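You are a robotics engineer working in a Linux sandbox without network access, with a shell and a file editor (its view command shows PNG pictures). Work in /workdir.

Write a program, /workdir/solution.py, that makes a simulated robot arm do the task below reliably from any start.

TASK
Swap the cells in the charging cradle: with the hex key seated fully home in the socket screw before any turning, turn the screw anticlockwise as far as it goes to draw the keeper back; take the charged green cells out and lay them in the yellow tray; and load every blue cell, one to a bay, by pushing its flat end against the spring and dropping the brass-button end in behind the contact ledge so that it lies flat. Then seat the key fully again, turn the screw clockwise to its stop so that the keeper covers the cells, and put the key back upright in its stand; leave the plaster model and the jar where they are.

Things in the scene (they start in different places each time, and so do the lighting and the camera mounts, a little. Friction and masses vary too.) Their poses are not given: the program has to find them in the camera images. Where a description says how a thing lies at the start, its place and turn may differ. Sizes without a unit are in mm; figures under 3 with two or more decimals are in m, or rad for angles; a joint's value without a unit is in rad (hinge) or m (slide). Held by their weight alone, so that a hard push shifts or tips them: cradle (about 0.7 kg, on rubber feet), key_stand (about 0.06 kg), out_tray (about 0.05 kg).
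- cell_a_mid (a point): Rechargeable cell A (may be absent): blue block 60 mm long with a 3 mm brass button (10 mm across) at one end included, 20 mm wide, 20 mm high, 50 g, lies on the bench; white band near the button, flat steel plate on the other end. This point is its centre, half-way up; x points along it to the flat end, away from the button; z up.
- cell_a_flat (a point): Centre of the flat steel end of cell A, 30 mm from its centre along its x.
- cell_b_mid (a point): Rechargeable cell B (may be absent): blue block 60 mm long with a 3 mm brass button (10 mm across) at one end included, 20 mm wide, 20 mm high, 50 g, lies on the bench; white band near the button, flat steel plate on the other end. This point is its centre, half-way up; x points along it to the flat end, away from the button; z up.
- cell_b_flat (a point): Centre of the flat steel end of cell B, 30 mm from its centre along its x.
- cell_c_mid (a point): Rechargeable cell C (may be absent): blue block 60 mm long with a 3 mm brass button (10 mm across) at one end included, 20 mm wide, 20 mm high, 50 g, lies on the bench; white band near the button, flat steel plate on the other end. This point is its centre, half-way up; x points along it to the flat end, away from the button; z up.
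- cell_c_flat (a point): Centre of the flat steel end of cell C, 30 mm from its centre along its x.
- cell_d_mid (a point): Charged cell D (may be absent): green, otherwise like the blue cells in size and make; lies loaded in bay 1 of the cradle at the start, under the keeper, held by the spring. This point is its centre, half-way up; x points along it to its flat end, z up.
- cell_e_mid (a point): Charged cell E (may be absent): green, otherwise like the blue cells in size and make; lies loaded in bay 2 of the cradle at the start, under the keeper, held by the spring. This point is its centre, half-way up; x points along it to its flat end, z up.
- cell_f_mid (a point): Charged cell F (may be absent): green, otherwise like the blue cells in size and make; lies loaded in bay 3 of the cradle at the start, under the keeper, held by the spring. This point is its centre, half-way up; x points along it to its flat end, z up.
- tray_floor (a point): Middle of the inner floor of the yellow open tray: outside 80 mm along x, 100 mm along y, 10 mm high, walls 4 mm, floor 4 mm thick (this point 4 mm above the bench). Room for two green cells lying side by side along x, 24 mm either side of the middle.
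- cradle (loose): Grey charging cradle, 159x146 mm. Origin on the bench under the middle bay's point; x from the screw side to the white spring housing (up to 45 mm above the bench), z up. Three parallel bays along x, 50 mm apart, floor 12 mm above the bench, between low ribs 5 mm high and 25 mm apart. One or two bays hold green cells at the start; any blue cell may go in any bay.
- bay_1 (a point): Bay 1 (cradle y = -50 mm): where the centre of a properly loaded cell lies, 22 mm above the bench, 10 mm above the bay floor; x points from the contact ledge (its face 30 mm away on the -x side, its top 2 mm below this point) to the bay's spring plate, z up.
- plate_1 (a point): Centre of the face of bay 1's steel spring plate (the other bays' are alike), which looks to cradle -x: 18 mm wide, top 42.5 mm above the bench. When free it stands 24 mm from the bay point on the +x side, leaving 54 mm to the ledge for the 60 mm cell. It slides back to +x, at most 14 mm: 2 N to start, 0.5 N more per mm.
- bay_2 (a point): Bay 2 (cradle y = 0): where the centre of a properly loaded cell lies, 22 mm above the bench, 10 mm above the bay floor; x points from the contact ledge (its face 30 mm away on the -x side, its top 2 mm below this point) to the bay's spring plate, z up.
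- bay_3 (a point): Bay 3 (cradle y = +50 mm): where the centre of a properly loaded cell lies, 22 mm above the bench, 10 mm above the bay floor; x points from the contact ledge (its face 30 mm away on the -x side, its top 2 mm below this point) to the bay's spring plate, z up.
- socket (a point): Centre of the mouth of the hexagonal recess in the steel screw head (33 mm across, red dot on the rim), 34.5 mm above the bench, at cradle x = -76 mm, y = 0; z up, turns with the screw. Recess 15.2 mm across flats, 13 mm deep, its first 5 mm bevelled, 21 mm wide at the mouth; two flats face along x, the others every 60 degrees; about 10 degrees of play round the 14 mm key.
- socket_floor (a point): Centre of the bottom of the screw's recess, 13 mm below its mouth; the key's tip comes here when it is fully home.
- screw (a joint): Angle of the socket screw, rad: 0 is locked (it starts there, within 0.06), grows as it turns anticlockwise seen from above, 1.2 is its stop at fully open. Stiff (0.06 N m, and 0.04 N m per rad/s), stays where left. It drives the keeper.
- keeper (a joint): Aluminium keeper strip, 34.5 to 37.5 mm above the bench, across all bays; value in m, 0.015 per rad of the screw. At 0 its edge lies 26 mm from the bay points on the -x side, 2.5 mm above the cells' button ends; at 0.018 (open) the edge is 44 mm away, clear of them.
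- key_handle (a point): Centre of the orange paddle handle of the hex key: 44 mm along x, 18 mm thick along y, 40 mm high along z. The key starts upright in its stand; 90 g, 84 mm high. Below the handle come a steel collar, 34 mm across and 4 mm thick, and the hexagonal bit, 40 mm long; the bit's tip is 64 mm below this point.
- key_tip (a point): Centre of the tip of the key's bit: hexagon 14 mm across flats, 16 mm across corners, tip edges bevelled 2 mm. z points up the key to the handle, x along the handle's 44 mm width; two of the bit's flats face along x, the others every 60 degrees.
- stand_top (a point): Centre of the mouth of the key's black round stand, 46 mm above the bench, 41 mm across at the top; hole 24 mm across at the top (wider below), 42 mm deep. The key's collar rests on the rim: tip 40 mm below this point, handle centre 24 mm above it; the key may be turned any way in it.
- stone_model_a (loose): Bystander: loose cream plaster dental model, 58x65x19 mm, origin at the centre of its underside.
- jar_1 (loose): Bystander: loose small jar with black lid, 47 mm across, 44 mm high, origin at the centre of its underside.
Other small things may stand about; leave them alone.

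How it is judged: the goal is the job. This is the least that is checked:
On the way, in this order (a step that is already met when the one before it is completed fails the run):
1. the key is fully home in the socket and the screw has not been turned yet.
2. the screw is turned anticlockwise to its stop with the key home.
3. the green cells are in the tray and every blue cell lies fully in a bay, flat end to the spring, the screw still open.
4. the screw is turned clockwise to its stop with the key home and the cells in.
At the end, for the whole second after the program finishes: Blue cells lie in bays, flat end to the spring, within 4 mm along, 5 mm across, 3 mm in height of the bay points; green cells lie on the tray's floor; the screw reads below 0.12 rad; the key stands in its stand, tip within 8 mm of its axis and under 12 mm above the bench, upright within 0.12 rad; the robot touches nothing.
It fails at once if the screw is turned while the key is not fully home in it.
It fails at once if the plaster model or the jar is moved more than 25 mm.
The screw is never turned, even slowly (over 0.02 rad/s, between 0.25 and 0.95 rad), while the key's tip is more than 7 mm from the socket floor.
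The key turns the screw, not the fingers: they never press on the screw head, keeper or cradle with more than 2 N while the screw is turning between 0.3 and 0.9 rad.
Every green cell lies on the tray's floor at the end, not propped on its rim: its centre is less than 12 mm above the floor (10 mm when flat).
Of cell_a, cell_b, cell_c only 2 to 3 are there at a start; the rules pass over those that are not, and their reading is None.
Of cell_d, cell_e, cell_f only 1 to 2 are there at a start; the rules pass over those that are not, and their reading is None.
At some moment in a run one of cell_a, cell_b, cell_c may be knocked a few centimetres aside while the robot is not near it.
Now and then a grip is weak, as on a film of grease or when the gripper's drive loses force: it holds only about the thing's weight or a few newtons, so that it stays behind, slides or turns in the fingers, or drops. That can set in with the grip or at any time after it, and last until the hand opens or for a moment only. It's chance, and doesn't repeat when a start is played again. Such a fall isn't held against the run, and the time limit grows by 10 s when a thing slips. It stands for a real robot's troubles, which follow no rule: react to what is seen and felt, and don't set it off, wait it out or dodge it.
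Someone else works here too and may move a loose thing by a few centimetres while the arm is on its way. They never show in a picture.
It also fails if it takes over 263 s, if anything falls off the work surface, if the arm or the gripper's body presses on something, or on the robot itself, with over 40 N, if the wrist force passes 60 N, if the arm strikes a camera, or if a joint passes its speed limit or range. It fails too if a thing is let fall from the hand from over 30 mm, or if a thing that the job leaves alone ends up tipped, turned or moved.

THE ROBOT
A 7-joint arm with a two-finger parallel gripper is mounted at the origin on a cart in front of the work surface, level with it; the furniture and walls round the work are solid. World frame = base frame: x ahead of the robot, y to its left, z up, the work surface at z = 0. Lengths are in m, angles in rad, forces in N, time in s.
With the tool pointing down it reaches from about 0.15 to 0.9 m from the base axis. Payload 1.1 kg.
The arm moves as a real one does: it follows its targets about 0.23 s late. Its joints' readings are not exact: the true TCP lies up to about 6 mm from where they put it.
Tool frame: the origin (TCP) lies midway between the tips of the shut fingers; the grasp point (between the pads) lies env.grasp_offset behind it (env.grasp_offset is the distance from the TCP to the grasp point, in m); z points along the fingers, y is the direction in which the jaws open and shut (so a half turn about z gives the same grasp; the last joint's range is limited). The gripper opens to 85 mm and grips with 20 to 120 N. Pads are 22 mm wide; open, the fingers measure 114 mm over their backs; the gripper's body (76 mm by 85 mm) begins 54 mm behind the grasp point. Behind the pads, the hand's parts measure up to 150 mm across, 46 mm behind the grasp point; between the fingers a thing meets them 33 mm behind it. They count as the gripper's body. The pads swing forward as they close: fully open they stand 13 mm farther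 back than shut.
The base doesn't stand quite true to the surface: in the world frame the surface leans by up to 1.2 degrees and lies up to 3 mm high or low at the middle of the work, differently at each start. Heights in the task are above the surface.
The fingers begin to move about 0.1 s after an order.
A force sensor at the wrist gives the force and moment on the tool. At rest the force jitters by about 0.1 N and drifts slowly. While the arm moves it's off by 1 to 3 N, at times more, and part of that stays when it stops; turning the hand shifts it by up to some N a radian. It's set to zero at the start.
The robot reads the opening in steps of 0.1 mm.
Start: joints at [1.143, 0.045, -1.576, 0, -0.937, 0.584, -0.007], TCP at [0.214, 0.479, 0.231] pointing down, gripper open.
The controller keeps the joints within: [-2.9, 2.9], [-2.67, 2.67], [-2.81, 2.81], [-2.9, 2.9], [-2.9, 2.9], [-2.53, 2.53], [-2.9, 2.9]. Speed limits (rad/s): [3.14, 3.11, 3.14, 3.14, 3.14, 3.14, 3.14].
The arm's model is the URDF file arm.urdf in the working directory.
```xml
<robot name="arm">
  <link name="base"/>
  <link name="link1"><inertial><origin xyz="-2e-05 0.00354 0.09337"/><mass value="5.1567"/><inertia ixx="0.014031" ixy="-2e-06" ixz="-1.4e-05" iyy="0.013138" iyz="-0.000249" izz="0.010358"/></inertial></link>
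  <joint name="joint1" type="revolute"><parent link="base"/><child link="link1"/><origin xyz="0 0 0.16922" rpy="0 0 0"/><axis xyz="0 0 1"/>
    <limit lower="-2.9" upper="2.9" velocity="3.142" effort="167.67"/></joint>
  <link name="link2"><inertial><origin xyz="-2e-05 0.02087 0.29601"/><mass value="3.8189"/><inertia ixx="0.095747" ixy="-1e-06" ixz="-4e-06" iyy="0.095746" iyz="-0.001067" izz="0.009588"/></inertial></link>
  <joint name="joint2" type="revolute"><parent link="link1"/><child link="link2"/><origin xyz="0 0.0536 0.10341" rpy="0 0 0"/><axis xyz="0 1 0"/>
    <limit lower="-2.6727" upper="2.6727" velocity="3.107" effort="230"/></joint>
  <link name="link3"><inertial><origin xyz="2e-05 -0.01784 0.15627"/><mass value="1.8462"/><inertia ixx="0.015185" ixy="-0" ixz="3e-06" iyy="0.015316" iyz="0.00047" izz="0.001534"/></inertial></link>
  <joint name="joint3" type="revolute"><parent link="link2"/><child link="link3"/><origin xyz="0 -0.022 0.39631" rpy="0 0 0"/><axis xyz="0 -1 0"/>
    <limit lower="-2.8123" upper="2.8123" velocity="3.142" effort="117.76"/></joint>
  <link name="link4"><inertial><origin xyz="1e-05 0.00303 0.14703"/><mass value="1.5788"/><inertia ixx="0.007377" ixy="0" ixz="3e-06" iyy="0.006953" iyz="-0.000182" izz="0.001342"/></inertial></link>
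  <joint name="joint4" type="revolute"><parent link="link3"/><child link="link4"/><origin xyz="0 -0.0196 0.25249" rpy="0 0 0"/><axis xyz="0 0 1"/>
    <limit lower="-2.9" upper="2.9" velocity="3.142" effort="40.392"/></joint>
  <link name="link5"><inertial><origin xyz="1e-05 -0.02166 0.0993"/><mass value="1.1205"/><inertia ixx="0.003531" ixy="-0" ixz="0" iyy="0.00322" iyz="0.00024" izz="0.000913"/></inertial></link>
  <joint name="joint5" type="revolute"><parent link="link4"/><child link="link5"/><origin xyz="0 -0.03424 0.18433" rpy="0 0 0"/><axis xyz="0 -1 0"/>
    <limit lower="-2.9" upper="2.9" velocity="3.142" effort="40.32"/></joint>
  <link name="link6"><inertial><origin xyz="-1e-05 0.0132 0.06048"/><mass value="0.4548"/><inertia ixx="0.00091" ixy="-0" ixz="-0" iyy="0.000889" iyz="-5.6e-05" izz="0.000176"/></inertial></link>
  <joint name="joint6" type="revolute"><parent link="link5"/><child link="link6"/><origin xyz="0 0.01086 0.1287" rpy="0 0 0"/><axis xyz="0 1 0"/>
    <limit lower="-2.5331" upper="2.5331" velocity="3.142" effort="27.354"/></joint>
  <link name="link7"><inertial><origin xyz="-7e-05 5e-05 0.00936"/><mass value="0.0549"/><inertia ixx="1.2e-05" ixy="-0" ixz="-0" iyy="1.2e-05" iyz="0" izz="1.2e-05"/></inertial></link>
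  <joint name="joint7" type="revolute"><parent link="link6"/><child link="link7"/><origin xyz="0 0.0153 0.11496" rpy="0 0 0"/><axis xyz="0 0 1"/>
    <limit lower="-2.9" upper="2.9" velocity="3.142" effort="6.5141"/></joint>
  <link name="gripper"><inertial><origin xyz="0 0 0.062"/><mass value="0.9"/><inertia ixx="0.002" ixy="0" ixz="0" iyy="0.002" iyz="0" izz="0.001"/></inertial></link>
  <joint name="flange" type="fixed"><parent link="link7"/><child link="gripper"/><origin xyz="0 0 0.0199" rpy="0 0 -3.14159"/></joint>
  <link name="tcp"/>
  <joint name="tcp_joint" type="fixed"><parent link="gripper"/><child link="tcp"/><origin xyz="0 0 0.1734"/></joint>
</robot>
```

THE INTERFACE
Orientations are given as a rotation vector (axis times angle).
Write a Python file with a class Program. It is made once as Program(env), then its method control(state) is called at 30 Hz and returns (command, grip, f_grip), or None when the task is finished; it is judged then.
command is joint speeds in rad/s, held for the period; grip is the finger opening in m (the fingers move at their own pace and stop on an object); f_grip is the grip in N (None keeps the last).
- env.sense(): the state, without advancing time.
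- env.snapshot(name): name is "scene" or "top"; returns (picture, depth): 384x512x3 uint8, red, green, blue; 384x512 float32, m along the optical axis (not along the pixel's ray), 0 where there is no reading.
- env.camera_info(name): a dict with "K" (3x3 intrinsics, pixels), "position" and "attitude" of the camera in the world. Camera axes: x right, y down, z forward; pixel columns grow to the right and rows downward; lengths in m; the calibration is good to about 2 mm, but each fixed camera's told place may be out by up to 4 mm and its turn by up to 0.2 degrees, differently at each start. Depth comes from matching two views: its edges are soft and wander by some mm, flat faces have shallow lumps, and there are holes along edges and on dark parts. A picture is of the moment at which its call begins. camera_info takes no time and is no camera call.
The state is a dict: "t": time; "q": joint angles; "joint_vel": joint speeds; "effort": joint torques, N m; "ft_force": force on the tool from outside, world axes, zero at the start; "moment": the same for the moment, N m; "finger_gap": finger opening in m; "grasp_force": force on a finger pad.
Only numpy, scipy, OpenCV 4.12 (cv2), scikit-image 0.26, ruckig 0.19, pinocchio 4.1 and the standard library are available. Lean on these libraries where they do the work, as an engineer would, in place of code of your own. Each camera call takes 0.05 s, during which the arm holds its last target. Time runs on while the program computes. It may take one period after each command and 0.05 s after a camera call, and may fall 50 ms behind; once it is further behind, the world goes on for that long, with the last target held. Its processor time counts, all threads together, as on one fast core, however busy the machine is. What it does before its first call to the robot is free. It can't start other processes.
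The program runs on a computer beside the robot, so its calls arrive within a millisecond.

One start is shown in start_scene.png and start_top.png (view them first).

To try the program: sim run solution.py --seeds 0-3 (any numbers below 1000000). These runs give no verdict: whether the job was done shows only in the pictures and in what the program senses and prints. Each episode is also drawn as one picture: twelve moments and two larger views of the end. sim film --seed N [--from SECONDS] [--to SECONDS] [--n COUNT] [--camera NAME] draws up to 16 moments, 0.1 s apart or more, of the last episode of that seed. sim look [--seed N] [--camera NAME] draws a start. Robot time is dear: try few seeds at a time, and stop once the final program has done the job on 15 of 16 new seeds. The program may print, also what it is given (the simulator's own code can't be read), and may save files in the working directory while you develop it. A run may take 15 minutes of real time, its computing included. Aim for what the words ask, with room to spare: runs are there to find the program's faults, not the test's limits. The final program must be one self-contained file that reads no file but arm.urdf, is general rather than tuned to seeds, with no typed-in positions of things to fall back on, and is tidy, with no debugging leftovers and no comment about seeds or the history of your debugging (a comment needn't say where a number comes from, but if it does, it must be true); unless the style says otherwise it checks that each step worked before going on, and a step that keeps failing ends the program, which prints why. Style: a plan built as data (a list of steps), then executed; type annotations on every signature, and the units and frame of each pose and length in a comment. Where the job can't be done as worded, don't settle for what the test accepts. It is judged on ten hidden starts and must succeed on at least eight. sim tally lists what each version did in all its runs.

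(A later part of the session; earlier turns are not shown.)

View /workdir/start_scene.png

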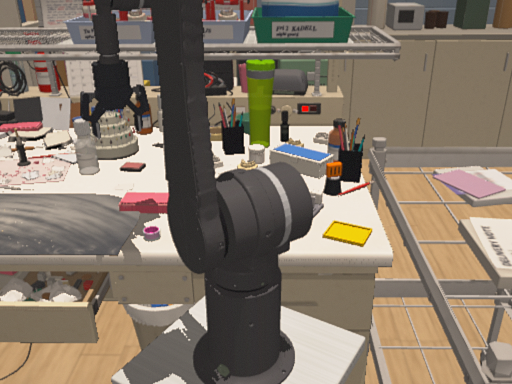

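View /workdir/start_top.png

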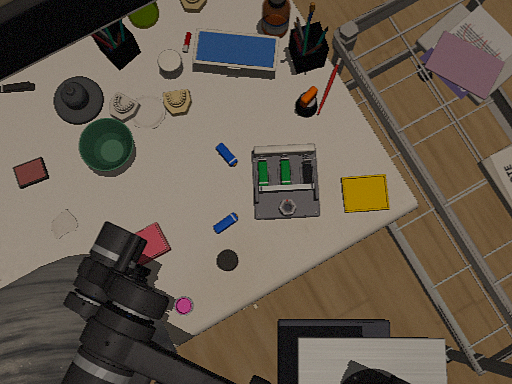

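```bash
cd /workdir; python - <<'E'
s=open('dev/a_vision.py').read()
s=s.replace('''    best = min((np.divide(s, steps) for s in starts), key=lambda s: np.abs(misfit(s, 2)).sum())
    for blur in (2, .7):
        def near(change: Array) -> Array:
            return misfit(best + change, blur)
''','''    def near(change: Array) -> Array:
        return misfit(best + change, blur)

    tries = [np.divide(s, steps) for s in starts]
    for blur in (2, .7):
        best = min(tries, key=lambda s: np.abs(misfit(s, blur)).sum())
''')
s=s.replace("        best = best + result.x\n","        best = best + result.x\n        tries.append(best)\n")
s=s.replace(".6 if face else 1",".42 if face else 1")
s=s.replace("cell, score = fit_level(picture, cell_model(colour), [offset(guess, x=-MM)], colour, .04)","starts = [offset(guess, x=x * MM) for x in (-1, -5, -3, 1, 3)]\n            cell, score = fit_level(picture, cell_model(colour), starts, colour, .04)")
s=s.replace("(b > 2 * r + .08) & (b > 1.4 * g)","(b > 1.7 * r + .1) & (b > 1.3 * g)").replace("(g > 1.9 * r + .05) & (g > 1.65 * b)","(g > 1.7 * r + .08) & (g > 1.55 * b)")
s=s.replace("(picture.rgb.max(-1) < .25)","(picture.rgb.mean(-1) < .35)").replace('["grey"], ceiling=.4)','["grey"], ceiling=.45)')
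s=s.replace("prism(16, (48, 41)","prism(16, (49, 41)")
s=s.replace('''def fit_cradle(picture: Picture, guess: Array, screws: Sequence[float]) -> tuple[Array, float, float]:''','''def fit_cradle(picture: Picture, guess: Array, screws: Sequence[float]) -> tuple[Array, float, float]:''')
s=s.replace('''    cells = cv2.dilate((picture.mask("blue") | picture.mask("green")).astype(np.uint8), disc(2)) > 0
''','''    things = grown(picture.mask("blue") | picture.mask("green") | picture.mask("orange"), 2)
''').replace("ignore=cells | picture.behind_arm())","ignore=things | picture.hidden)")
s=s.replace('''cv2.dilate(picture.mask("green").astype(np.uint8), disc(2)) > 0)''','''grown(picture.mask("green"), 2))''')
s=s.replace("~picture.behind_arm(), STAND","~picture.hidden, STAND").replace('["grey"], ceiling=.45)','["grey"], ignore=picture.hidden, ceiling=.45)')
s=s.replace('''class Camera:''','''def grown(mask: Array, radius: int) -> Array:
    return cv2.dilate(mask.astype(np.uint8), disc(radius)) > 0


class Camera:''')
s=s.replace('''    def picture(self) -> Picture:
        """The mean of two frames, in colours relative to the bench's."""''','''    def outline(self, solids: list[Solid]) -> Array:
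        """The pixels that the solids cover."""
        covered = np.zeros(self.rays.shape[:2], np.uint8)
        for solid in solids:
            cv2.fillConvexPoly(covered, cv2.convexHull(np.round(self.project(solid.corners)).astype(np.int32)), 1)
        return covered > 0

    def picture(self, hand: list[Solid]) -> Picture:
        """The mean of two frames; hand is the gripper and its load, which hide what is under them."""''')
s=s.replace('''        return Picture(self, rgb / np.median(lit, axis=0), points)''','''        arm = cv2.morphologyEx((points[..., Z] > .14).astype(np.uint8), cv2.MORPH_CLOSE, disc(5))
        return Picture(self, rgb / np.median(lit, axis=0), points, grown((arm > 0) | self.outline(hand), 3))''')
s=s.replace('''    points: Array  # m, per pixel
''','''    points: Array  # m, per pixel
    hidden: Array  # pixels in which the robot, or some other tall thing, hides the work
''')
a=s.index('    def behind_arm');b=s.index('def render(')
s=s[:a].rstrip()+'\n\n\n'+s[b:]
s=s.replace('''    region = np.zeros(picture.rgb.shape[:2], np.uint8)
    cv2.fillConvexPoly(region, cv2.convexHull(np.round(camera.project(around)).astype(np.int32)), 1)
    region = cv2.dilate(region, disc(4))
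    u, v, width, height = cv2.boundingRect(region)
''','''    region = grown(camera.outline([Solid(around, "")]), 4)
    u, v, width, height = cv2.boundingRect(region.astype(np.uint8))
''').replace("(region > 0 if ignore is None else (region > 0) & ~ignore)","(region if ignore is None else region & ~ignore)")
s=s.replace('''# -------------------------------------------------------------------------------------- vision
''','''GRIPPER_BODY = [box((-20, 20), (-75, 75), (60, 100), "black"), box((-38, 38), (-43, 43), (73, 174), "black")]


# -------------------------------------------------------------------------------------- vision
''')
s=s.replace("from dataclasses import dataclass, field","from collections import deque\nfrom dataclasses import dataclass, field")
s+='''
@dataclass
class Load:
    """A thing in the fingers."""
    colour: str  # "blue" or "green" for a cell, "orange" for the key
    grip: Array  # its pose in the hand frame; only x, z and lean can differ from zero

    @property
    def is_key(self) -> bool:
        return self.colour == "orange"

    @property
    def width(self) -> float:
        """Between the pads, m."""
        return HANDLE_THICKNESS if self.is_key else CELL_WIDTH

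    @property
    def solids(self) -> list[Solid]:
        return KEY if self.is_key else cell_model(self.colour)

    def hand_for(self, goal: Array) -> Array:
        """The hand pose that puts the load at the level pose goal."""
        hand = pose(yaw=goal[YAW], lean=-self.grip[LEAN])
        hand[:3] = goal[:3] - rotation(hand) @ self.grip[:3]
        return hand


def find_grip(picture: Picture, hand: Array, load: Load, ignore: Array) -> Optional[Array]:
    """The pose in the hand frame of the load, seen in the tilted hand at pose hand."""
    centre = np.array([0, 0, HANDLE_Z if load.is_key else 0])  # m, the middle of the coloured part
    coloured = KEY[2:] if load.is_key else load.solids

    def grip(p: Array) -> Array:
        turned = pose(lean=p[2])
        return pose(*(np.array([p[0], 0, p[1]]) - to_outer(turned, centre)), lean=p[2])

    def model(p: Array) -> list[Solid]:
        return placed(hand, placed(grip(p), coloured) + finger_model(load.width, 1))

    expected = np.append(to_outer(load.grip, centre)[[X, Z]], load.grip[LEAN])
    found, score = fit(picture, model, [expected], (MM, 1.5 * MM, .05), [load.colour], ignore=ignore)
    DEBUG("grip", load.colour, (found - expected) * (1e3, 1e3, 1), score)
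    if score < .7:
        changes = product(np.arange(-24, 25, 8) * MM, np.arange(-24, 9, 8) * MM, (-.6, -.3, 0, .3, .6))
        around = to_outer(hand, box((-55, 55), (-10, 10), (-40, 45), "").corners)
        found, score = fit(picture, model, [expected + c for c in changes], (MM, 1.5 * MM, .05),
                           [load.colour], around, ignore)
        DEBUG("grip again", load.colour, (found - expected) * (1e3, 1e3, 1), score)
    if score < .55:
        return None
    # What is within the noise of the measurement is better known from how the thing was picked up.
    noise = (0, 3 * MM, .09 if load.is_key else .06)
    return grip(np.where(abs(found - expected) < noise, expected, found))

'''
open('dev/a_vision.py','w').write(s)
E
cat > dev/b_scene.py <<'E'

# --------------------------------------------------------------------------------------- scene

@dataclass
class Scene:
    """What was last seen of the work."""
    picture: Picture
    cradle: Array
    screw: float  # rad
    tray: Optional[Array] = None
    stand: Optional[Array] = None
    key: Optional[Array] = None
    cells: dict[str, list[Array]] = field(default_factory=dict)  # poses, by colour
    heights: Array = field(default_factory=lambda: np.zeros(PLAN_SHAPE))  # plan view, m

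    @property
    def socket(self) -> Array:
        """Pose of the socket's floor, unturned."""
        return offset(self.cradle, x=SOCKET_X, z=SOCKET_FLOOR)

    def bay(self, index: int) -> Array:
        """Pose of a properly loaded cell."""
        return offset(self.cradle, y=BAY_Y[index], z=BAY_FLOOR + CELL_WIDTH / 2)

    def floor(self, p: Array) -> float:
        """Height (m) of the surface under a pose."""
        x, y, _ = to_inner(self.cradle, p[:3])
        if -98 * MM < x < 61 * MM and abs(y) < 73 * MM:
            return BAY_FLOOR
        in_tray = self.tray is not None and (abs(to_inner(self.tray, p[:3])[:2]) < (40 * MM, 50 * MM)).all()
        return TRAY_FLOOR if in_tray else 0.0

    def is_loaded(self, cell: Array) -> bool:
        """Whether a cell lies in a bay, behind the ledge and flat end to the spring."""
        fits = any((abs(to_inner(self.bay(i), cell[:3])[:2]) < (3 * MM, 4 * MM)).all() for i in range(3))
        return fits and abs(wrap(cell[YAW] - self.cradle[YAW])) < .12

    def is_in_tray(self, cell: Array) -> bool:
        """Whether a cell lies wholly inside the tray's walls."""
        corners = to_outer(cell, box((-28, 28), (-9, 9), (0, 0), "").corners)
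        return self.tray is not None and (abs(to_inner(self.tray, corners)[:, :2]) < (36 * MM, 46 * MM)).all()

    def key_is_stowed(self) -> bool:
        return self.key is not None and self.stand is not None and apart(self.key, self.stand) < 6 * MM

    def free_bays(self) -> list[int]:
        """The bays with no cell in or across them."""
        cells = [c for group in self.cells.values() for c in group]
        points = np.vstack([to_outer(c, np.linspace((-.03, 0, 0), (.03, 0, 0), 7)) for c in cells] or [[0, 0, 0]])
        return [i for i in range(3) if not (abs(to_inner(self.bay(i), points)[:, :2]) < (.04, .035)).all(1).any()]

    def map_heights(self) -> None:
        """Fill in heights: from the models for the known things, from the depth image for the rest."""
        solids = placed(self.cradle, cradle_model(self.screw)
                        + [box((24, 45), (y - 9, y + 9), (12, 43), "") for y in (-50, 0, 50)])
        for p, model in [(self.tray, TRAY), (self.stand, STAND), (self.key, KEY),
                         *[(c, cell_model(colour)) for colour, group in self.cells.items() for c in group]]:
            solids += [] if p is None else placed(p, model)
        picture = self.picture
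        others = ~picture.bare() & ~grown(picture.camera.outline(solids), 5) & ~picture.hidden
        points = picture.points[others & (picture.points[..., Z] > 12 * MM)]
        index = np.round((points[:, :2] - PLAN_ORIGIN) / GRID).astype(int)
        inside = ((index >= 0) & (index < PLAN_SHAPE)).all(1)
        self.heights = np.zeros(PLAN_SHAPE, np.float32)
        np.maximum.at(self.heights, tuple(index[inside].T), points[inside, Z])
        for solid in sorted(solids, key=lambda s: s.corners[:, Z].max()):
            ring = np.round((solid.corners[:, :2] - PLAN_ORIGIN)[:, ::-1] / GRID * 16).astype(np.int32)
            cv2.fillConvexPoly(self.heights, cv2.convexHull(ring), float(solid.corners[:, Z].max()), shift=4)

    def tops(self) -> Array:
        """Points (m) on the tops of all things."""
        raised = self.heights > 0
        return np.c_[PLAN_XY[raised], self.heights[raised]]

    def highest_between(self, a: Array, b: Array) -> float:
        """Height (m) of the tallest thing within 60 mm of the way from pose a to pose b."""
        tops, way = self.tops(), b[:2] - a[:2]
        share = np.clip((tops[:, :2] - a[:2]) @ way / (way @ way + 1e-9), 0, 1)
        near = np.linalg.norm(tops[:, :2] - a[:2] - share[:, None] * way, axis=1) < 60 * MM
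        return float(tops[near, Z].max(initial=0))

    def free_spot(self, near: Array, radius: float) -> Array:
        """A pose on the bench with radius (m) of bare bench round it, close to near, far from the edge."""
        picture = self.picture
        clutter = cv2.morphologyEx((~picture.bare()).astype(np.uint8), cv2.MORPH_OPEN, disc(2))
        bare = (picture.plan(clutter == 0, 0) > .5) & (self.heights == 0)
        room = cv2.distanceTransform(bare.astype(np.uint8), cv2.DIST_L2, 5) * GRID
        void = cv2.morphologyEx((picture.points[..., Z] < -.05).astype(np.uint8), cv2.MORPH_OPEN, disc(2))
        to_edge = cv2.distanceTransform((picture.plan(void, 0) < .5).astype(np.uint8), cv2.DIST_L2, 5) * GRID
        cost = (np.linalg.norm(PLAN_XY - near[:2], axis=-1) + 20 * np.maximum(radius - room, 0)
                + 3 * np.maximum(2 * radius - to_edge, 0))
        return pose(*plan_to_bench(np.unravel_index(np.argmin(cost), PLAN_SHAPE)))


def hand_clearance(hand: Array, opening: float, tops: Array) -> float:
    """The least gap (m) between the points tops and the hand at this pose and opening (m), or above it."""
    x, y, z = to_inner(hand, tops).T / MM
    half = opening / MM / 2
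    # Half-width in x, inner and outer y, and lower z of the hand's parts, mm.
    parts = [(11, half, half + 14.5, 0), (16, 0, half + 30, 42), (20, 0, 75, 60), (38, 0, 43, 73)]
    gaps = [np.max([abs(x) - a, inner - abs(y), abs(y) - outer, low - z], axis=0) for a, inner, outer, low in parts]
    return float(np.min(gaps, initial=np.inf)) * MM


# ----------------------------------------------------------------------------------------- arm

TOOL_FLIP = np.diag([1., -1., -1.])  # hand frame to the URDF's tool frame
SENSOR_TO_TCP = 0.1734  # m
LAG = 0.23  # s
JOINT_SPEED = 2.4  # rad/s
WRIST_RANGE = 2.83  # rad, of the last joint
GRIP_FORCE = 60.0  # N
BUMP_FORCE = 14.0  # N; more than this on a free move is a collision
# Limits of free moves for each element of a pose: per s, per s^2 and per s^3.
SPEED = np.array([.4, .4, .3, 1.8, 1., 1.])
ACCELERATION = np.array([1.4, 1.4, 1.4, 5., 3., 3.])
JERK = 8 * ACCELERATION


class Arm:
    """Moves and senses in the bench frame. Its actions are generators that yield one command a period."""

    def __init__(self, camera: Camera, state: dict[str, Any]) -> None:
        self.model = pin.buildModelFromUrdf("arm.urdf")
        self.data = self.model.createData()
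        self.tcp = self.model.getFrameId("tcp")
        self.bench_turn, self.bench_origin = camera.bench_turn, camera.bench_origin
        self.shift = np.zeros(3)  # m, from where the joints put the TCP to where it really is
        self.wrenches: deque[Array] = deque(maxlen=5)
        self.zero = np.zeros(6)
        self.sense(state)
        self.q = np.array(state["q"])  # joint targets, rad
        self.posture = self.q[5]  # rad; the spare degree of freedom keeps joint 6 near this
        self.target = self.actual()
        self.opening = float(state["finger_gap"])  # m
        self.load: Optional[Load] = None

    def sense(self, state: dict[str, Any]) -> None:
        self.state = state
        self.wrenches.append(np.r_[state["ft_force"], state["moment"]])

    @property
    def gap(self) -> float:
        """Between the pads, m."""
        return float(self.state["finger_gap"])

    def forward(self, q: Array) -> tuple[Array, Array]:
        """Position (m) and rotation matrix of the hand at joint angles q, rad."""
        pin.framesForwardKinematics(self.model, self.data, q)
        tool = self.data.oMf[self.tcp]
        return (self.bench_turn.T @ (tool.translation - self.bench_origin) + self.shift,
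                self.bench_turn.T @ tool.rotation @ TOOL_FLIP)

    def actual(self) -> Array:
        """The hand's pose by the joints' readings."""
        position, turn = self.forward(np.array(self.state["q"]))
        lean, yaw, tilt = Rotation.from_matrix(turn).as_euler("yzx")
        if hasattr(self, "target"):
            lean, yaw, tilt = self.target[[LEAN, YAW, TILT]]
            yaw += pin.log3(turn @ rotation(self.target).T)[Z]
        return pose(*position, yaw, lean, tilt)

    def load_position(self) -> Array:
        """Where the load's origin is, m."""
        return to_outer(self.actual(), self.load.grip[:3])

    def correct(self, error: Array) -> None:
        """Take note that the TCP is further by error (x, y, z; m) than it was thought to be."""
        self.shift = self.shift + error
        self.target = self.target + pose(*error)

    def reachable_yaw(self, hand: Array, period: float) -> float:
        """The yaw (rad) nearest to that of the pose hand, up to whole periods, that the wrist can reach."""
        bearing = np.arctan2(hand[Y], hand[X])
        return bearing + float(np.clip(wrap(hand[YAW] - bearing, period), -WRIST_RANGE, WRIST_RANGE))

    def tare(self) -> None:
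        self.zero = np.mean(self.wrenches, axis=0)

    def force(self) -> Array:
        """Force (N) on the upright hand or its load since the tare.

        The level part is worked out from the moment, which is much less noisy than the force.
        """
        wrench = self.wrenches[-1] - self.zero
        lever = SENSOR_TO_TCP - (self.load.grip[Z] if self.load else 0)
        return np.array([-wrench[4] / lever, wrench[3] / lever, wrench[2]])

    def twist(self) -> float:
        """Moment (N m) about the vertical since the tare."""
        return float(self.wrenches[-1][5] - self.zero[5])

    def step(self, goal: Array) -> Action:
        """One period towards the pose goal."""
        q, turn = self.q.copy(), rotation(goal)
        for first in (True, False, False):
            position, now = self.forward(q)
            error = np.r_[self.bench_turn @ (goal[:3] - position), self.bench_turn @ pin.log3(turn @ now.T)]
            jacobian = pin.computeFrameJacobian(self.model, self.data, q, self.tcp, pin.LOCAL_WORLD_ALIGNED)
            drift = np.zeros(7)
            if first:  # only on fast moves, so that no joint creeps during fine work
                drift[5] = min(20 * np.linalg.norm(error) ** 2 / .01, .2) * (self.posture - q[5])
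            q += drift + np.linalg.lstsq(jacobian, error - jacobian @ drift, rcond=1e-3)[0]
        speeds = (np.clip(q, self.model.lowerPositionLimit + .03, self.model.upperPositionLimit - .03) - self.q) / DT
        speeds /= max(1, abs(speeds).max() / JOINT_SPEED)
        self.q, self.target = self.q + speeds * DT, goal.copy()
        yield speeds, self.opening, GRIP_FORCE
        if self.load and self.gap < self.load.width - 5 * MM:
            self.load = None
            raise Fault("the load slipped out of the fingers")

    def wait(self, duration: float) -> Action:
        for _ in range(round(duration / DT)):
            yield from self.step(self.target)

    def settle(self) -> Action:
        """Wait until the arm has caught up with its targets and stands still."""
        for i in range(45):
            yield from self.step(self.target)
            if i > 3 and abs(self.state["joint_vel"]).max() < .012 and abs(self.state["q"] - self.q).max() < .004:
                break

    def move(self, goal: Array, pace: float = 1.0, limit: float = BUMP_FORCE) -> Action:
        """A straight free move to the pose goal at a share, pace, of full speed; limit is in N."""
        start, way = self.target.copy(), goal - self.target
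        if abs(way).max() < 1e-5:
            return
        request, path = InputParameter(1), Trajectory(1)
        request.current_position, request.target_position = [0.], [1.]
        request.max_velocity, request.max_acceleration, request.max_jerk = (
            [float(min(pace * np.min(limits / (abs(way) + 1e-9)), 1e3))] for limits in (SPEED, ACCELERATION, JERK))
        Ruckig(1).calculate(request, path)
        rest = np.mean(self.wrenches, axis=0)[:3]
        for t in np.arange(DT, path.duration + DT, DT):
            yield from self.step(start + way * path.at_time(min(t, path.duration))[0][0])
            if min(np.linalg.norm(self.wrenches[i][:3] - rest) for i in (-1, -2)) > limit \
                    and np.linalg.norm(self.wrenches[-1][:3]) > limit:
                yield from self.recoil(start, 3 * MM)
                raise Fault("the hand bumped into something")

    def recoil(self, towards: Array, distance: float) -> Action:
        """Stop pushing at once, and come to rest distance (m) back towards the pose towards."""
        here, pushing = self.actual(), self.target[:3] - towards[:3]
        back = -pushing / (np.linalg.norm(pushing) + 1e-9)
        lead = back @ (here[:3] - self.target[:3])
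        rest = self.target + pose(*(back * (lead + distance)))
        for _ in range(3):  # overshoot for a moment, which makes up for the arm's lag
            yield from self.step(rest + pose(*(back * np.clip(lead, 0, 6 * MM))))
        yield from self.step(rest)

    def probe(self, goal: Array, speed: float, felt: Callable[[Array], bool], back: float = 0.0) -> Action:
        """Move straight to the pose goal at speed (m/s) until felt(force).

        Returns the hand's pose at the contact, after drawing back by back (m), or None without one.
        """
        start = self.target.copy()
        count = max(1, round(np.linalg.norm(goal[:3] - start[:3]) / speed / DT))
        for i in range(1, count + round(1.5 * LAG / DT)):
            yield from self.step(start + (goal - start) * min(i / count, 1))
            if felt(self.force()):
                contact, self.felt = self.actual(), self.force()
                yield from self.recoil(start, back)
                return contact
        return None

    def lower(self, z: float, speed: float, force: float = 3.0, back: float = 0.0) -> Action:
        """Probe straight down to TCP height z (m) at speed (m/s) until pushed up or aside by force, N."""
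        goal = self.target.copy()
        goal[Z] = z
        return (yield from self.probe(goal, speed, lambda f: f[Z] > force or np.hypot(*f[:2]) > force, back))

    def rise(self, z: float, pace: float = 1.0) -> Action:
        """Move straight up to at least TCP height z, m."""
        yield from self.move(self.target + pose(z=max(z - self.target[Z], 0)), pace)

    def fingers(self, opening: float) -> Action:
        """Order an opening (m) and wait until the fingers have stopped."""
        self.opening, self.load = opening, None
        yield from self.wait(.2)
        for _ in range(30):
            before = self.gap
            yield from self.wait(2 * DT)
            if abs(self.gap - before) < .25 * MM:
                break

    def grasp(self, load: Load) -> Action:
        yield from self.fingers(0.0)
        DEBUG("grasp", self.gap * 1e3, self.state["grasp_force"], self.force())
        if abs(self.gap - load.width) > 2 * MM:
            gap = self.gap
            yield from self.fingers(gap + 8 * MM)
            raise Fault(f"the fingers shut to {gap / MM:.0f} mm on a thing {load.width / MM:.0f} mm wide")
        self.load = load

E
cat > dev/c_task.py <<'E'

# ---------------------------------------------------------------------------------------- task

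SHOW_TILT = 0.7  # rad; tipped this far about the bench's x axis, the hand shows its fingers
KEY_GRIP = pose(z=-50 * MM)  # the key's tip in the hand frame
FINGERTIP_RISE = 8 * MM  # above a cell's underside, which keeps the fingertips off a bay's ribs
FEEL_SPEED, TOUCH_SPEED = 0.022, 0.009  # m/s, where a contact is possible and where it is expected
ATTEMPTS = 5


@dataclass
class Step:
    name: str
    act: Callable[[], Action]
    done: Callable[[], bool]  # judged from what was last seen and felt


class Program:
    def __init__(self, env: Any) -> None:
        cv2.setNumThreads(1)
        self.camera = Camera(env)
        self.arm = Arm(self.camera, env.sense())
        self.scene: Scene
        self.counts = {"blue": 0, "green": 0}
        self.calibrated = False
        self.show_error = np.zeros(3)  # m, from where the arm puts the tilted hand to where it is seen
        self.felt_stop = SCREW_SHUT  # rad, the stop that the screw was last turned against
        self.commands = self.run()

    def control(self, state: dict[str, Any]) -> Optional[Command]:
        self.arm.sense(state)
        return next(self.commands, None)

    # The plan and its execution.

    def plan(self) -> list[Step]:
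        greens, blues = (range(1, self.counts[colour] + 1) for colour in ("green", "blue"))
        return [
            Step("match the arm to the camera", self.calibrate, lambda: self.calibrated),
            Step("open the keeper", partial(self.work_screw, SCREW_OPEN), partial(self.screw_is_at, SCREW_OPEN)),
            *[Step(f"lay green cell {n} in the tray", self.unload_cell, partial(self.has_unloaded, n)) for n in greens],
            *[Step(f"load blue cell {n}", self.load_cell, partial(self.has_loaded, n)) for n in blues],
            Step("shut the keeper", partial(self.work_screw, SCREW_SHUT), partial(self.screw_is_at, SCREW_SHUT)),
        ]

    def run(self) -> Action:
        try:
            yield from self.first_look()
            for step in self.plan():
                yield from self.execute(step)
            self.report("finished")
        except Fault as fault:
            self.report(f"stopped: {fault}")
        yield from self.arm.settle()

    def execute(self, step: Step) -> Action:
        why = ""
        for _ in range(ATTEMPTS):
            if step.done():
                break
            self.report(step.name)
            try:
                yield from step.act()
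                why = "the look afterwards does not show it done"
            except Fault as fault:
                why = str(fault)
                self.report(f"  {why}")
            yield from self.stand_back()
        if not step.done():
            raise Fault(f"could not {step.name} in {ATTEMPTS} attempts; last: {why}")

    def report(self, text: str) -> None:
        print(f"{self.arm.state['t']:6.1f} s  {text}")

    def screw_is_at(self, stop: float) -> bool:
        return self.felt_stop == stop and abs(self.scene.screw - stop) < .12 and self.scene.key_is_stowed()

    def has_unloaded(self, count: int) -> bool:
        return sum(map(self.scene.is_in_tray, self.scene.cells["green"])) >= count

    def has_loaded(self, count: int) -> bool:
        return sum(map(self.scene.is_loaded, self.scene.cells["blue"])) >= count

    # Looking.

    def seen_hand(self) -> Array:
        """The pose at which the camera sees the hand."""
        return self.arm.actual() + pose(*self.show_error)

    def look(self) -> Action:
        """Take a picture once the arm stands still."""
        yield from self.arm.settle()
        gap, load = self.arm.gap, self.arm.load
        hand = finger_model(gap, -1) + finger_model(gap, 1) + GRIPPER_BODY
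        return self.camera.picture(placed(self.seen_hand(), hand + (placed(load.grip, load.solids) if load else [])))

    def park_pose(self) -> Array:
        """Straight under the camera, where the arm hides nothing that lies further out."""
        return pose(*self.camera.position[:2], .12, yaw=.5)

    def first_look(self) -> Action:
        self.arm.opening = 0.0
        yield from self.arm.move(self.park_pose() + pose(z=.05))
        picture = yield from self.look()
        cradle, screw, score = fit_cradle(picture, search_cradle(picture, np.arange(36) * np.pi / 18), [SCREW_SHUT])
        if score < .45:
            raise Fault("the cradle is not to be seen")
        cradle[YAW] = wrap(cradle[YAW])
        self.scene = Scene(picture, cradle, screw)
        self.survey(picture)
        self.counts = {colour: len(cells) for colour, cells in self.scene.cells.items()}
        if not (all(self.counts.values()) and self.scene.key is not None and self.scene.tray is not None):
            raise Fault(f"the cells ({self.counts}), the key or the tray are not to be seen")

    def track_cradle(self, picture: Picture, partly_hidden: bool = False) -> None:
        """Bring the cradle's pose up to date, searching for it if it is not where it was."""
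        scene = self.scene
        screws = [scene.screw] if partly_hidden else np.linspace(SCREW_SHUT, SCREW_OPEN, 5)
        cradle, screw, score = fit_cradle(picture, scene.cradle, screws)
        DEBUG("cradle", to_inner(scene.cradle, cradle[:3])[:2] * 1e3, cradle[YAW] - scene.cradle[YAW], screw, score)
        if score < .5:
            guess = search_cradle(picture, scene.cradle[YAW] + np.linspace(-.6, .6, 9))
            cradle, screw, score = max((cradle, screw, score), fit_cradle(picture, guess, screws), key=lambda f: f[2])
            DEBUG("cradle again", to_inner(scene.cradle, cradle[:3])[:2] * 1e3, cradle[YAW] - scene.cradle[YAW], screw, score)
        if score < .3:
            raise Fault("the cradle is not to be seen")
        if not partly_hidden:
            scene.cradle, scene.screw = cradle, screw
        elif apart(cradle, scene.cradle) > 3 * MM or abs(cradle[YAW] - scene.cradle[YAW]) > .04:
            self.report("  the cradle has been moved")
            scene.cradle = cradle

    def survey(self, picture: Picture) -> None:
        """Find everything anew in a picture taken from the park pose."""
        scene = self.scene
        scene.picture = picture
        self.track_cradle(picture)
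        scene.tray = find_tray(picture)
        scene.cells = {colour: find_cells(picture, colour, scene.floor) for colour in self.counts}
        scene.key = find_upright_key(picture, STOWED_TIP)
        if scene.key is not None and apart(scene.key, scene.socket) < 25 * MM:
            scene.key = find_upright_key(picture, SOCKET_FLOOR)
        near = scene.key if scene.stand is None else scene.stand
        if near is not None:
            stand = find_stand(picture, near, scene.key)
            scene.stand = scene.stand if stand is None else stand
        scene.map_heights()
        DEBUG("survey", [to_inner(scene.cradle, c[:3])[:2] * 1e3 for g in scene.cells.values() for c in g if scene.floor(c) == BAY_FLOOR],
              [to_inner(scene.tray, c[:3])[:2] * 1e3 for g in scene.cells.values() for c in g if scene.floor(c) == TRAY_FLOOR])

    def check_grip(self, picture: Picture) -> bool:
        """Measure how the load sits in the tilted hand; False if that cannot be made out."""
        load = self.arm.load
        others = [s for c in self.scene.cells.get(load.colour, []) for s in placed(c, load.solids)]
        grip = find_grip(picture, self.seen_hand(), load, grown(self.camera.outline(others), 2))
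        if grip is not None:
            load.grip = grip
        return grip is not None

    # Getting about.

    def travel(self, goal: Array) -> Action:
        """Go to the hand pose goal over the top of whatever is on the way."""
        arm = self.arm
        hang = 12 * MM if arm.load is None or not arm.load.is_key else -arm.load.grip[Z] + 15 * MM
        z = self.scene.highest_between(arm.target, goal) + hang + 18 * MM
        yield from arm.rise(z)
        yield from arm.move(goal + pose(z=max(z - goal[Z], 0)))
        yield from arm.move(goal)

    def stand_back(self) -> Action:
        """Put away whatever is in the hand, clear the camera's view and survey the work."""
        arm = self.arm
        for _ in range(ATTEMPTS):
            try:
                if arm.load:
                    yield from self.stow_key() if arm.load.is_key else self.set_cell_down()
                yield from arm.rise(arm.target[Z] + 10 * MM, .5)
                yield from self.travel(self.park_pose())
                self.survey((yield from self.look()))
                return
            except Fault as fault:
                why = str(fault)
                self.report(f"  {why}")
        raise Fault(f"could not clear the hand and the view; last: {why}")

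    def calibrate(self) -> Action:
        """Find the arm's error: in height by touching the bench, across by showing the fingertips."""
        arm = self.arm
        spot = self.scene.free_spot(self.scene.socket, 42 * MM)
        yield from self.travel(spot + pose(z=50 * MM))
        yield from arm.fingers(0.0)
        yield from arm.move(spot + pose(z=20 * MM))
        yield from arm.settle()
        arm.tare()
        contact = yield from arm.lower(-18 * MM, 1.3 * TOUCH_SPEED, 2.5, 2 * MM)
        if contact is None:
            raise Fault("no bench was felt")
        arm.correct(np.array([0, 0, -contact[Z]]))
        # Held on the camera's ray to the spot, the fingertips are seen against bare bench.
        show = pose(*(spot[:3] + (self.camera.position - spot[:3]) * .075 / self.camera.position[Z]), tilt=SHOW_TILT)
        yield from arm.rise(show[Z])
        yield from self.travel(show)
        error = find_fingertips((yield from self.look()), arm.actual())
        if error is None:
            raise Fault("the fingertips are not to be seen")
        arm.correct(np.append(error, 0))
        DEBUG("shift", spot, arm.shift * 1e3)
        self.calibrated = True

    # The key and the screw.

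    def work_screw(self, stop: float) -> Action:
        """Fetch the key, seat it and turn the screw against a stop (rad); standing back stows the key."""
        yield from self.fetch_key()
        if self.felt_stop == stop and abs(self.scene.screw - stop) < .12:
            return
        flats = self.scene.cradle[YAW] + self.scene.screw
        yield from self.seat_key(wrap(flats, np.pi / 3, self.scene.cradle[YAW] + (.1 if stop == SCREW_OPEN else .6)))
        try:
            yield from self.turn_screw(stop)
        finally:
            yield from self.arm.move(self.arm.target + pose(z=18 * MM), .1)

    def fetch_key(self) -> Action:
        arm, scene = self.arm, self.scene
        if scene.key is None:
            raise Fault("the key is not to be seen")
        key = scene.key.copy()
        key[YAW] = arm.reachable_yaw(key, np.pi)
        arm.opening = 50 * MM
        yield from self.travel(pose(key[X], key[Y] - 20 * MM, key[Z] + .12, wrap(key[YAW], np.pi), tilt=.5))
        again = find_upright_key((yield from self.look()), key[Z])
        if again is None:
            raise Fault("the key is no longer to be seen")
        if apart(again, key) > 4 * MM:
            self.report("  the key has been moved")
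            key = pose(*again[:3], arm.reachable_yaw(again, np.pi))
            scene.stand = pose(*key[:2]) if key[Z] == STOWED_TIP else scene.stand
        load = Load("orange", KEY_GRIP.copy())
        hand = load.hand_for(key)
        yield from arm.move(hand + pose(z=55 * MM))
        yield from arm.move(hand + pose(z=40 * MM))
        yield from arm.settle()
        arm.tare()
        if (yield from arm.lower(hand[Z], FEEL_SPEED, back=3 * MM)) is not None:
            raise Fault("the fingers met something on their way to the key")
        yield from arm.grasp(load)
        load.grip[Z] = key[Z] - arm.actual()[Z]
        scene.key = None
        yield from arm.move(arm.target + pose(z=60 * MM), .5)
        scene.map_heights()

    def seat_key(self, yaw: float) -> Action:
        """Put the key fully home in the socket, its handle at yaw, rad."""
        arm, scene = self.arm, self.scene
        turned = yaw - scene.cradle[YAW]
        yield from self.travel(pose(*scene.socket[:2], .125, yaw, tilt=SHOW_TILT))
        picture = yield from self.look()
        load = arm.load
        if not self.check_grip(picture) or abs(load.grip[LEAN]) > .05 or abs(load.grip[X]) > 8 * MM \
                or abs(load.grip[Z] - KEY_GRIP[Z]) > 8 * MM:
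            raise Fault("the key sits badly in the fingers")
        self.track_cradle(picture, partly_hidden=True)
        home = load.hand_for(offset(scene.socket, yaw=turned))
        depth = SOCKET_MOUTH - SOCKET_FLOOR
        yield from arm.move(home + pose(z=depth + 25 * MM))
        yield from arm.move(home + pose(z=depth + 10 * MM), .5)
        yield from arm.settle()
        arm.tare()
        ring = [pose(5 * MM * np.cos(a), 5 * MM * np.sin(a)) for a in np.arange(6) * np.pi / 3]
        for _ in range(14):
            contact = yield from arm.lower(home[Z] - 5 * MM, TOUCH_SPEED, 3.5, .3 * MM)
            if contact is None:
                yield from arm.rise(home[Z] + depth + 10 * MM, .2)
                raise Fault("the socket's floor was not felt")
            short, aside = contact[Z] - home[Z], arm.felt[:2]
            DEBUG("peck", (contact - home)[:3] * 1e3, arm.felt)
            if short < 3 * MM and arm.felt[Z] > 3:
                return
            if short < depth - 1.5 * MM and np.hypot(*aside) > 1:  # on the bevel or a wall: give way
                yield from arm.move(arm.target + pose(*(aside / np.hypot(*aside) * MM), .5 * MM))
            elif ring:  # on the rim: try beside it
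                yield from arm.rise(home[Z] + depth + 3 * MM, .3)
                yield from arm.move(home + ring.pop() + pose(z=depth + 3 * MM), .3)
            yield from arm.wait(LAG)
        yield from arm.rise(home[Z] + depth + 10 * MM, .2)
        raise Fault("the key does not go home")

    def turn_screw(self, stop: float) -> Action:
        """Turn the seated key until the screw meets the stop (rad), then take up the play again."""
        arm, scene = self.arm, self.scene
        load, sign = arm.load, 1 if stop == SCREW_OPEN else -1
        key = pose(*to_outer(arm.target, load.grip[:3]), arm.target[YAW])
        end = key[YAW] + stop - scene.screw + sign * SOCKET_PLAY  # the hand's yaw at the stop, rad
        self.felt_stop = None
        speed = 0.0  # rad/s
        while sign * (key[YAW] - end) < .25:
            left = sign * (end - key[YAW])
            speed = min(speed + 2 * DT, np.clip(3 * (left - .08), .14, .7))
            key[YAW] += sign * speed * DT
            key[:2] += np.clip(.5 * MM * arm.force()[:2], -3 * MM, 3 * MM) * DT  # give way to side forces
            yield from arm.step(load.hand_for(key))
            DEBUG_TURN(left, arm)
            if arm.gap > load.width + 1.5 * MM:
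                self.report("  the key is turning in the fingers; gripping again")
                yield from arm.fingers(arm.gap + 4 * MM)
                yield from arm.grasp(load)
                speed = 0.0
            elif -sign * arm.twist() > .22:
                if sign * (end - arm.actual()[YAW]) < .2:
                    self.felt_stop = stop
                break
        key[YAW] = arm.actual()[YAW]
        yield from arm.step(load.hand_for(key))
        DEBUG("stop", sign * (end - key[YAW]), (arm.load_position() - scene.socket[:3]) * 1e3)
        yield from arm.move(load.hand_for(offset(key, yaw=-sign * .8 * SOCKET_PLAY)), .5)
        yield from arm.wait(LAG)
        if self.felt_stop is None:
            raise Fault("the screw's stop was not felt where it should be")
        scene.screw = stop
        error = scene.socket[:2] - arm.load_position()[:2]
        DEBUG("socket error", error * 1e3, arm.force())

    def stow_key(self) -> Action:
        arm, scene = self.arm, self.scene
        yield from self.travel(pose(scene.stand[X], scene.stand[Y] - 70 * MM, .135, tilt=SHOW_TILT))
        picture = yield from self.look()
        self.check_grip(picture)
        stand = find_stand(picture, scene.stand)
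        if stand is None:
            raise Fault("the stand is not to be seen")
        DEBUG("stand moved", (stand - scene.stand)[:2] * 1e3)
        scene.stand = stand
        home = arm.load.hand_for(offset(stand, z=STOWED_TIP))
        rim = STAND_TOP - STOWED_TIP
        yield from arm.move(home + pose(z=rim + 25 * MM))
        yield from arm.move(home + pose(z=rim + 8 * MM), .5)
        yield from arm.settle()
        arm.tare()
        contact = yield from arm.lower(home[Z] + 8 * MM, FEEL_SPEED, back=2 * MM)
        if contact is None:
            contact = yield from arm.lower(home[Z] - 8 * MM, TOUCH_SPEED)
        DEBUG("stow", None if contact is None else (contact - home)[:3] * 1e3)
        if contact is not None and contact[Z] > home[Z] + 8 * MM:
            yield from arm.rise(home[Z] + rim + 20 * MM, .5)
            raise Fault("the key does not go into the stand")
        yield from arm.fingers(45 * MM)
        yield from arm.rise(.11)

    # The cells.

    def choose_grip(self, cell: Array) -> tuple[Array, float]:
        """The grip (cell in the hand frame) and opening (m) that keep the hand clearest of other things."""
        tops = self.scene.tops()
        tops = tops[np.linalg.norm(tops[:, :2] - cell[:2], axis=1) < .13]
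        tops = tops[~(abs(to_inner(cell, tops)) < (33 * MM, 13 * MM, 11 * MM)).all(1)]
        options = []
        for along, lean, opening in product((0, 6, 12, -8, -16, 20), (0, -.3, .3), (42, 34, 28)):
            hand = pose(along * MM, 0, FINGERTIP_RISE + 11 * MM * abs(lean) - CELL_WIDTH / 2, lean=lean)
            grip = pose(*to_inner(hand, (0, 0, 0)), lean=-lean)
            room = min(hand_clearance(Load("", grip).hand_for(cell), opening * MM, tops), 6 * MM,
                       (opening * MM - CELL_WIDTH) / 2)
            cost = .05 * abs(along) + 4 * abs(lean) - .01 * opening + (0 if 0 <= along <= 12 else 1.5)
            options.append((room / MM - cost, room, grip, opening * MM))
        _, room, grip, opening = max(options, key=lambda o: o[0])
        DEBUG("choose", room * 1e3, grip, opening)
        return grip, opening

    def pick_cell(self, colour: str, cell: Array) -> Action:
        arm, scene = self.arm, self.scene
        grip, opening = self.choose_grip(cell)
        load = Load(colour, grip)
        # Where the wrist's range falls a little short, the shutting fingers turn the cell the rest.
        hand = load.hand_for(pose(*cell[:3], arm.reachable_yaw(cell, 2 * np.pi)))
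        in_cradle = scene.floor(cell) == BAY_FLOOR
        arm.opening = opening
        yield from self.travel(hand + pose(z=(CRADLE_TOP + 6 * MM - hand[Z] if in_cradle else 22 * MM)))
        yield from arm.settle()
        arm.tare()
        contact = yield from arm.lower(hand[Z], FEEL_SPEED, back=1.5 * MM)
        if contact is not None and contact[Z] > hand[Z] + 5 * MM:
            raise Fault("the fingers met something on their way to the cell")
        yield from arm.grasp(load)
        load.grip[Z] -= arm.actual()[Z] - hand[Z]
        scene.cells[colour] = [c for c in scene.cells[colour] if c is not cell]
        if in_cradle:  # ease the button off the ledge, lift it over, and let the spring out
            along = pose(*rotation(scene.cradle)[:, X])
            yield from arm.move(arm.target + along * MM + pose(z=12 * MM), .15)
            yield from arm.move(arm.target - along * 8 * MM, .3)
        yield from arm.rise(arm.target[Z] + 15 * MM, .5)
        scene.map_heights()

    def lay_cell(self, place: Array, slow_from: float) -> Action:
        """Lay the held cell at the pose place, feeling the way from slow_from (m) above it, and let go."""
        arm = self.arm
        hand = arm.load.hand_for(place)
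        yield from self.travel(hand + pose(z=slow_from))
        yield from arm.settle()
        arm.tare()
        contact = yield from arm.lower(hand[Z] + 5 * MM, FEEL_SPEED, 2.5)
        if contact is None:
            contact = yield from arm.lower(hand[Z] - 7 * MM, TOUCH_SPEED, 2.5)
        DEBUG("lay", None if contact is None else (contact - hand)[:3] * 1e3)
        yield from arm.fingers(29 * MM)

    def set_cell_down(self) -> Action:
        spot = self.scene.free_spot(self.arm.target, 55 * MM)
        yield from self.lay_cell(offset(spot, z=CELL_WIDTH / 2), 35 * MM)

    def unload_cell(self) -> Action:
        scene = self.scene
        waiting = [c for c in scene.cells["green"] if not scene.is_in_tray(c)]
        if not waiting or scene.tray is None:
            raise Fault("a green cell or the tray is not to be seen")
        laid = [to_inner(scene.tray, c[:3])[Y] for c in scene.cells["green"] if scene.is_in_tray(c)]
        side = -1 if not laid or laid[0] > 0 else 1
        place = offset(scene.tray, y=side * 23 * MM, z=TRAY_FLOOR + CELL_WIDTH / 2)
        yield from self.pick_cell("green", waiting[0])
        place[YAW] = wrap(place[YAW], np.pi, np.arctan2(place[Y], place[X]))
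        yield from self.lay_cell(place, 25 * MM)

    def load_cell(self) -> Action:
        arm, scene = self.arm, self.scene
        waiting = [c for c in scene.cells["blue"] if not scene.is_loaded(c)]
        if not waiting:
            raise Fault("a blue cell is not to be seen")
        yield from self.pick_cell("blue", min(waiting, key=lambda c: apart(c, scene.cradle)))
        if not scene.free_bays():
            raise Fault("no bay is free")
        index, load = scene.free_bays()[0], arm.load
        yield from self.travel(pose(*offset(scene.bay(index), x=-10 * MM)[:2], .085, scene.cradle[YAW],
                                    -load.grip[LEAN], SHOW_TILT))
        picture = yield from self.look()
        if not self.check_grip(picture):
            raise Fault("the cell is not to be seen in the fingers")
        tips = to_inner(load.grip, [(-11 * MM, 0, 0), (11 * MM, 0, 0)])  # cell frame, m
        if tips[:, Z].min() < -4 * MM or tips[:, Z].min() > 5 * MM or not -4 * MM < tips[:, X].mean() < 16 * MM \
                or abs(load.grip[LEAN]) > .4:
            raise Fault("the cell sits badly in the fingers")
        self.track_cradle(picture, partly_hidden=True)
        yield from self.push_home(scene.bay(index))

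    def push_home(self, bay: Array) -> Action:
        """Push the held cell's flat end against the spring and drop its button in behind the ledge."""
        arm = self.arm
        load, along = arm.load, pose(*rotation(bay)[:, X])
        free = PLATE_X - CELL_LENGTH / 2  # m along the bay, where the cell meets the free plate
        start = load.hand_for(offset(bay, x=free - 4 * MM, z=11.5 * MM))  # clear of plate, ledge and keeper
        yield from arm.move(start + pose(z=42 * MM))
        yield from arm.move(start + pose(z=26 * MM), .6)
        yield from arm.settle()
        arm.tare()
        if (yield from arm.lower(start[Z], FEEL_SPEED, back=2 * MM)) is not None:
            raise Fault("the cell met something above the bay")
        touch = None
        for _ in range(round(1.5 / DT)):
            yield from arm.step(arm.target + along * TOUCH_SPEED * DT)
            if arm.force() @ along[:3] < -1.2:
                touch = arm.actual()
                break
        if touch is None:
            yield from arm.move(start)
            raise Fault("the spring plate was not felt")
        DEBUG("plate", to_inner(bay, arm.load_position()) * 1e3, arm.force())
        pushed = start + along * ((touch - start) @ along - free + 2 * MM)
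        yield from arm.move(pushed, .1)
        yield from arm.wait(LAG)
        DEBUG("pushed", to_inner(bay, arm.load_position()) * 1e3, arm.force())
        seat = load.hand_for(bay)[Z]
        contact = yield from arm.probe(pushed + pose(z=seat - 4 * MM - pushed[Z]), TOUCH_SPEED, lambda f: f[Z] > 7)
        DEBUG("seat", to_inner(bay, arm.load_position()) * 1e3, arm.felt, contact is None)
        if contact is not None and contact[Z] > seat + 2.5 * MM:
            yield from arm.move(pushed, .2)
            yield from arm.move(start, .3)
            raise Fault("the cell does not go down into the bay")
        yield from arm.move(arm.target - along * 1.5 * MM, .3)
        yield from arm.fingers(30 * MM)
E
python - <<'E'
s=open('/workdir/dev/a_vision.py').read()
a=s.index('def find_stand');b=s.index('def find_fingertips')
s=s[:a]+'''def find_stand(picture: Picture, near: Array, key: Optional[Array] = None) -> Optional[Array]:
    """The pose of the stand, the round black thing within 80 mm of the pose near; key may stand in it."""
    in_front = grown(picture.camera.outline([] if key is None else placed(key, KEY[1:])), 1)
    dark = picture.plan((picture.rgb.mean(-1) < .35) & ~picture.hidden, STAND_TOP / 2)
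    dark = np.maximum(dark, .6 * picture.plan(in_front, STAND_TOP / 2))
    ring = 1.5 * np.pad(disc(11), 6) - .5 * disc(17)
    match = cv2.filter2D(dark, -1, ring / disc(11).sum())
    _, cover, _, (column, row) = cv2.minMaxLoc(match * (np.linalg.norm(PLAN_XY - near[:2], axis=-1) < .08))
    xy, score = fit(picture, lambda p: placed(pose(*p), STAND), [plan_to_bench((row, column))], (MM, MM),
                    ["grey"], ignore=picture.hidden | in_front, ceiling=.45)
    DEBUG("stand", xy, cover, score)
    return pose(*xy) if cover > .45 and score > .5 else None


'''+s[b:]
open('/workdir/dev/a_vision.py','w').write(s)
E
cat > dev/d_debug.py <<'E'


import pickle, time, os
np.set_printoptions(precision=3, suppress=True, linewidth=200)
_P = {}
def _f(x):
    if isinstance(x, (str, bool)) or x is None: return str(x)
    try: return str(np.round(np.asarray(x, float), 4).tolist())
    except Exception: return str(x)
QUIET = ('blue', 'green')
def DEBUG(*a):
    line = '        %.1f ' % _P['p'].arm.state['t'] + ' '.join(_f(x) for x in a)
    _P['lines'].append(line)
def DEBUG_TURN(left, arm): pass
_Base = Program
class Program(_Base):
    def __init__(self, env):
        super().__init__(env); _P['p'] = self; _P['lines'] = []; self.log = []; self.pics = []
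        self.name = 'dev/runs/%d' % (time.time() * 1000); print(self.name)
    def report(self, text):
        super().report(text); _P['lines'].append('%.1f %s' % (self.arm.state['t'], text))
        open(self.name + '.txt', 'w').write('\n'.join(_P['lines']) + '\n')
    def look(self):
        p = yield from super().look()
        a = self.arm
        self.pics.append(dict(t=a.state['t'], rgb=p.rgb.astype('f2'), points=p.points.astype('f2'), hidden=p.hidden, hand=self.seen_hand(), gap=a.gap,
                              load=None if a.load is None else (a.load.colour, a.load.grip.copy()), cradle=self.scene.cradle.copy() if hasattr(self, 'scene') else None))
        return p
    def control(self, s):
        a = self.arm
        c = super().control(s)
        self.log.append(np.r_[s['t'], a.target, a.forward(np.array(s['q']))[0], s['ft_force'], s['moment'], s['finger_gap'], s['grasp_force'], s['q'], a.force(), a.twist()])
        if c is None or (s['t'] > 258 and not hasattr(self, 'saved')):
            self.saved = 1
            cam = {k: v for k, v in vars(self.camera).items() if k != 'env'}
            pickle.dump(dict(log=np.array(self.log), pics=self.pics, cam=cam), open(self.name + '.pkl', 'wb'))
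        return c
E
cat > dev/build.sh <<'E'
cd /workdir; mkdir -p dev/runs
cat dev/a_vision.py dev/b_scene.py dev/c_task.py dev/d_debug.py > dev/dbg.py
E
sh dev/build.sh; sim run dev/dbg.py --seeds 0; cat dev/runs/*.txt
```

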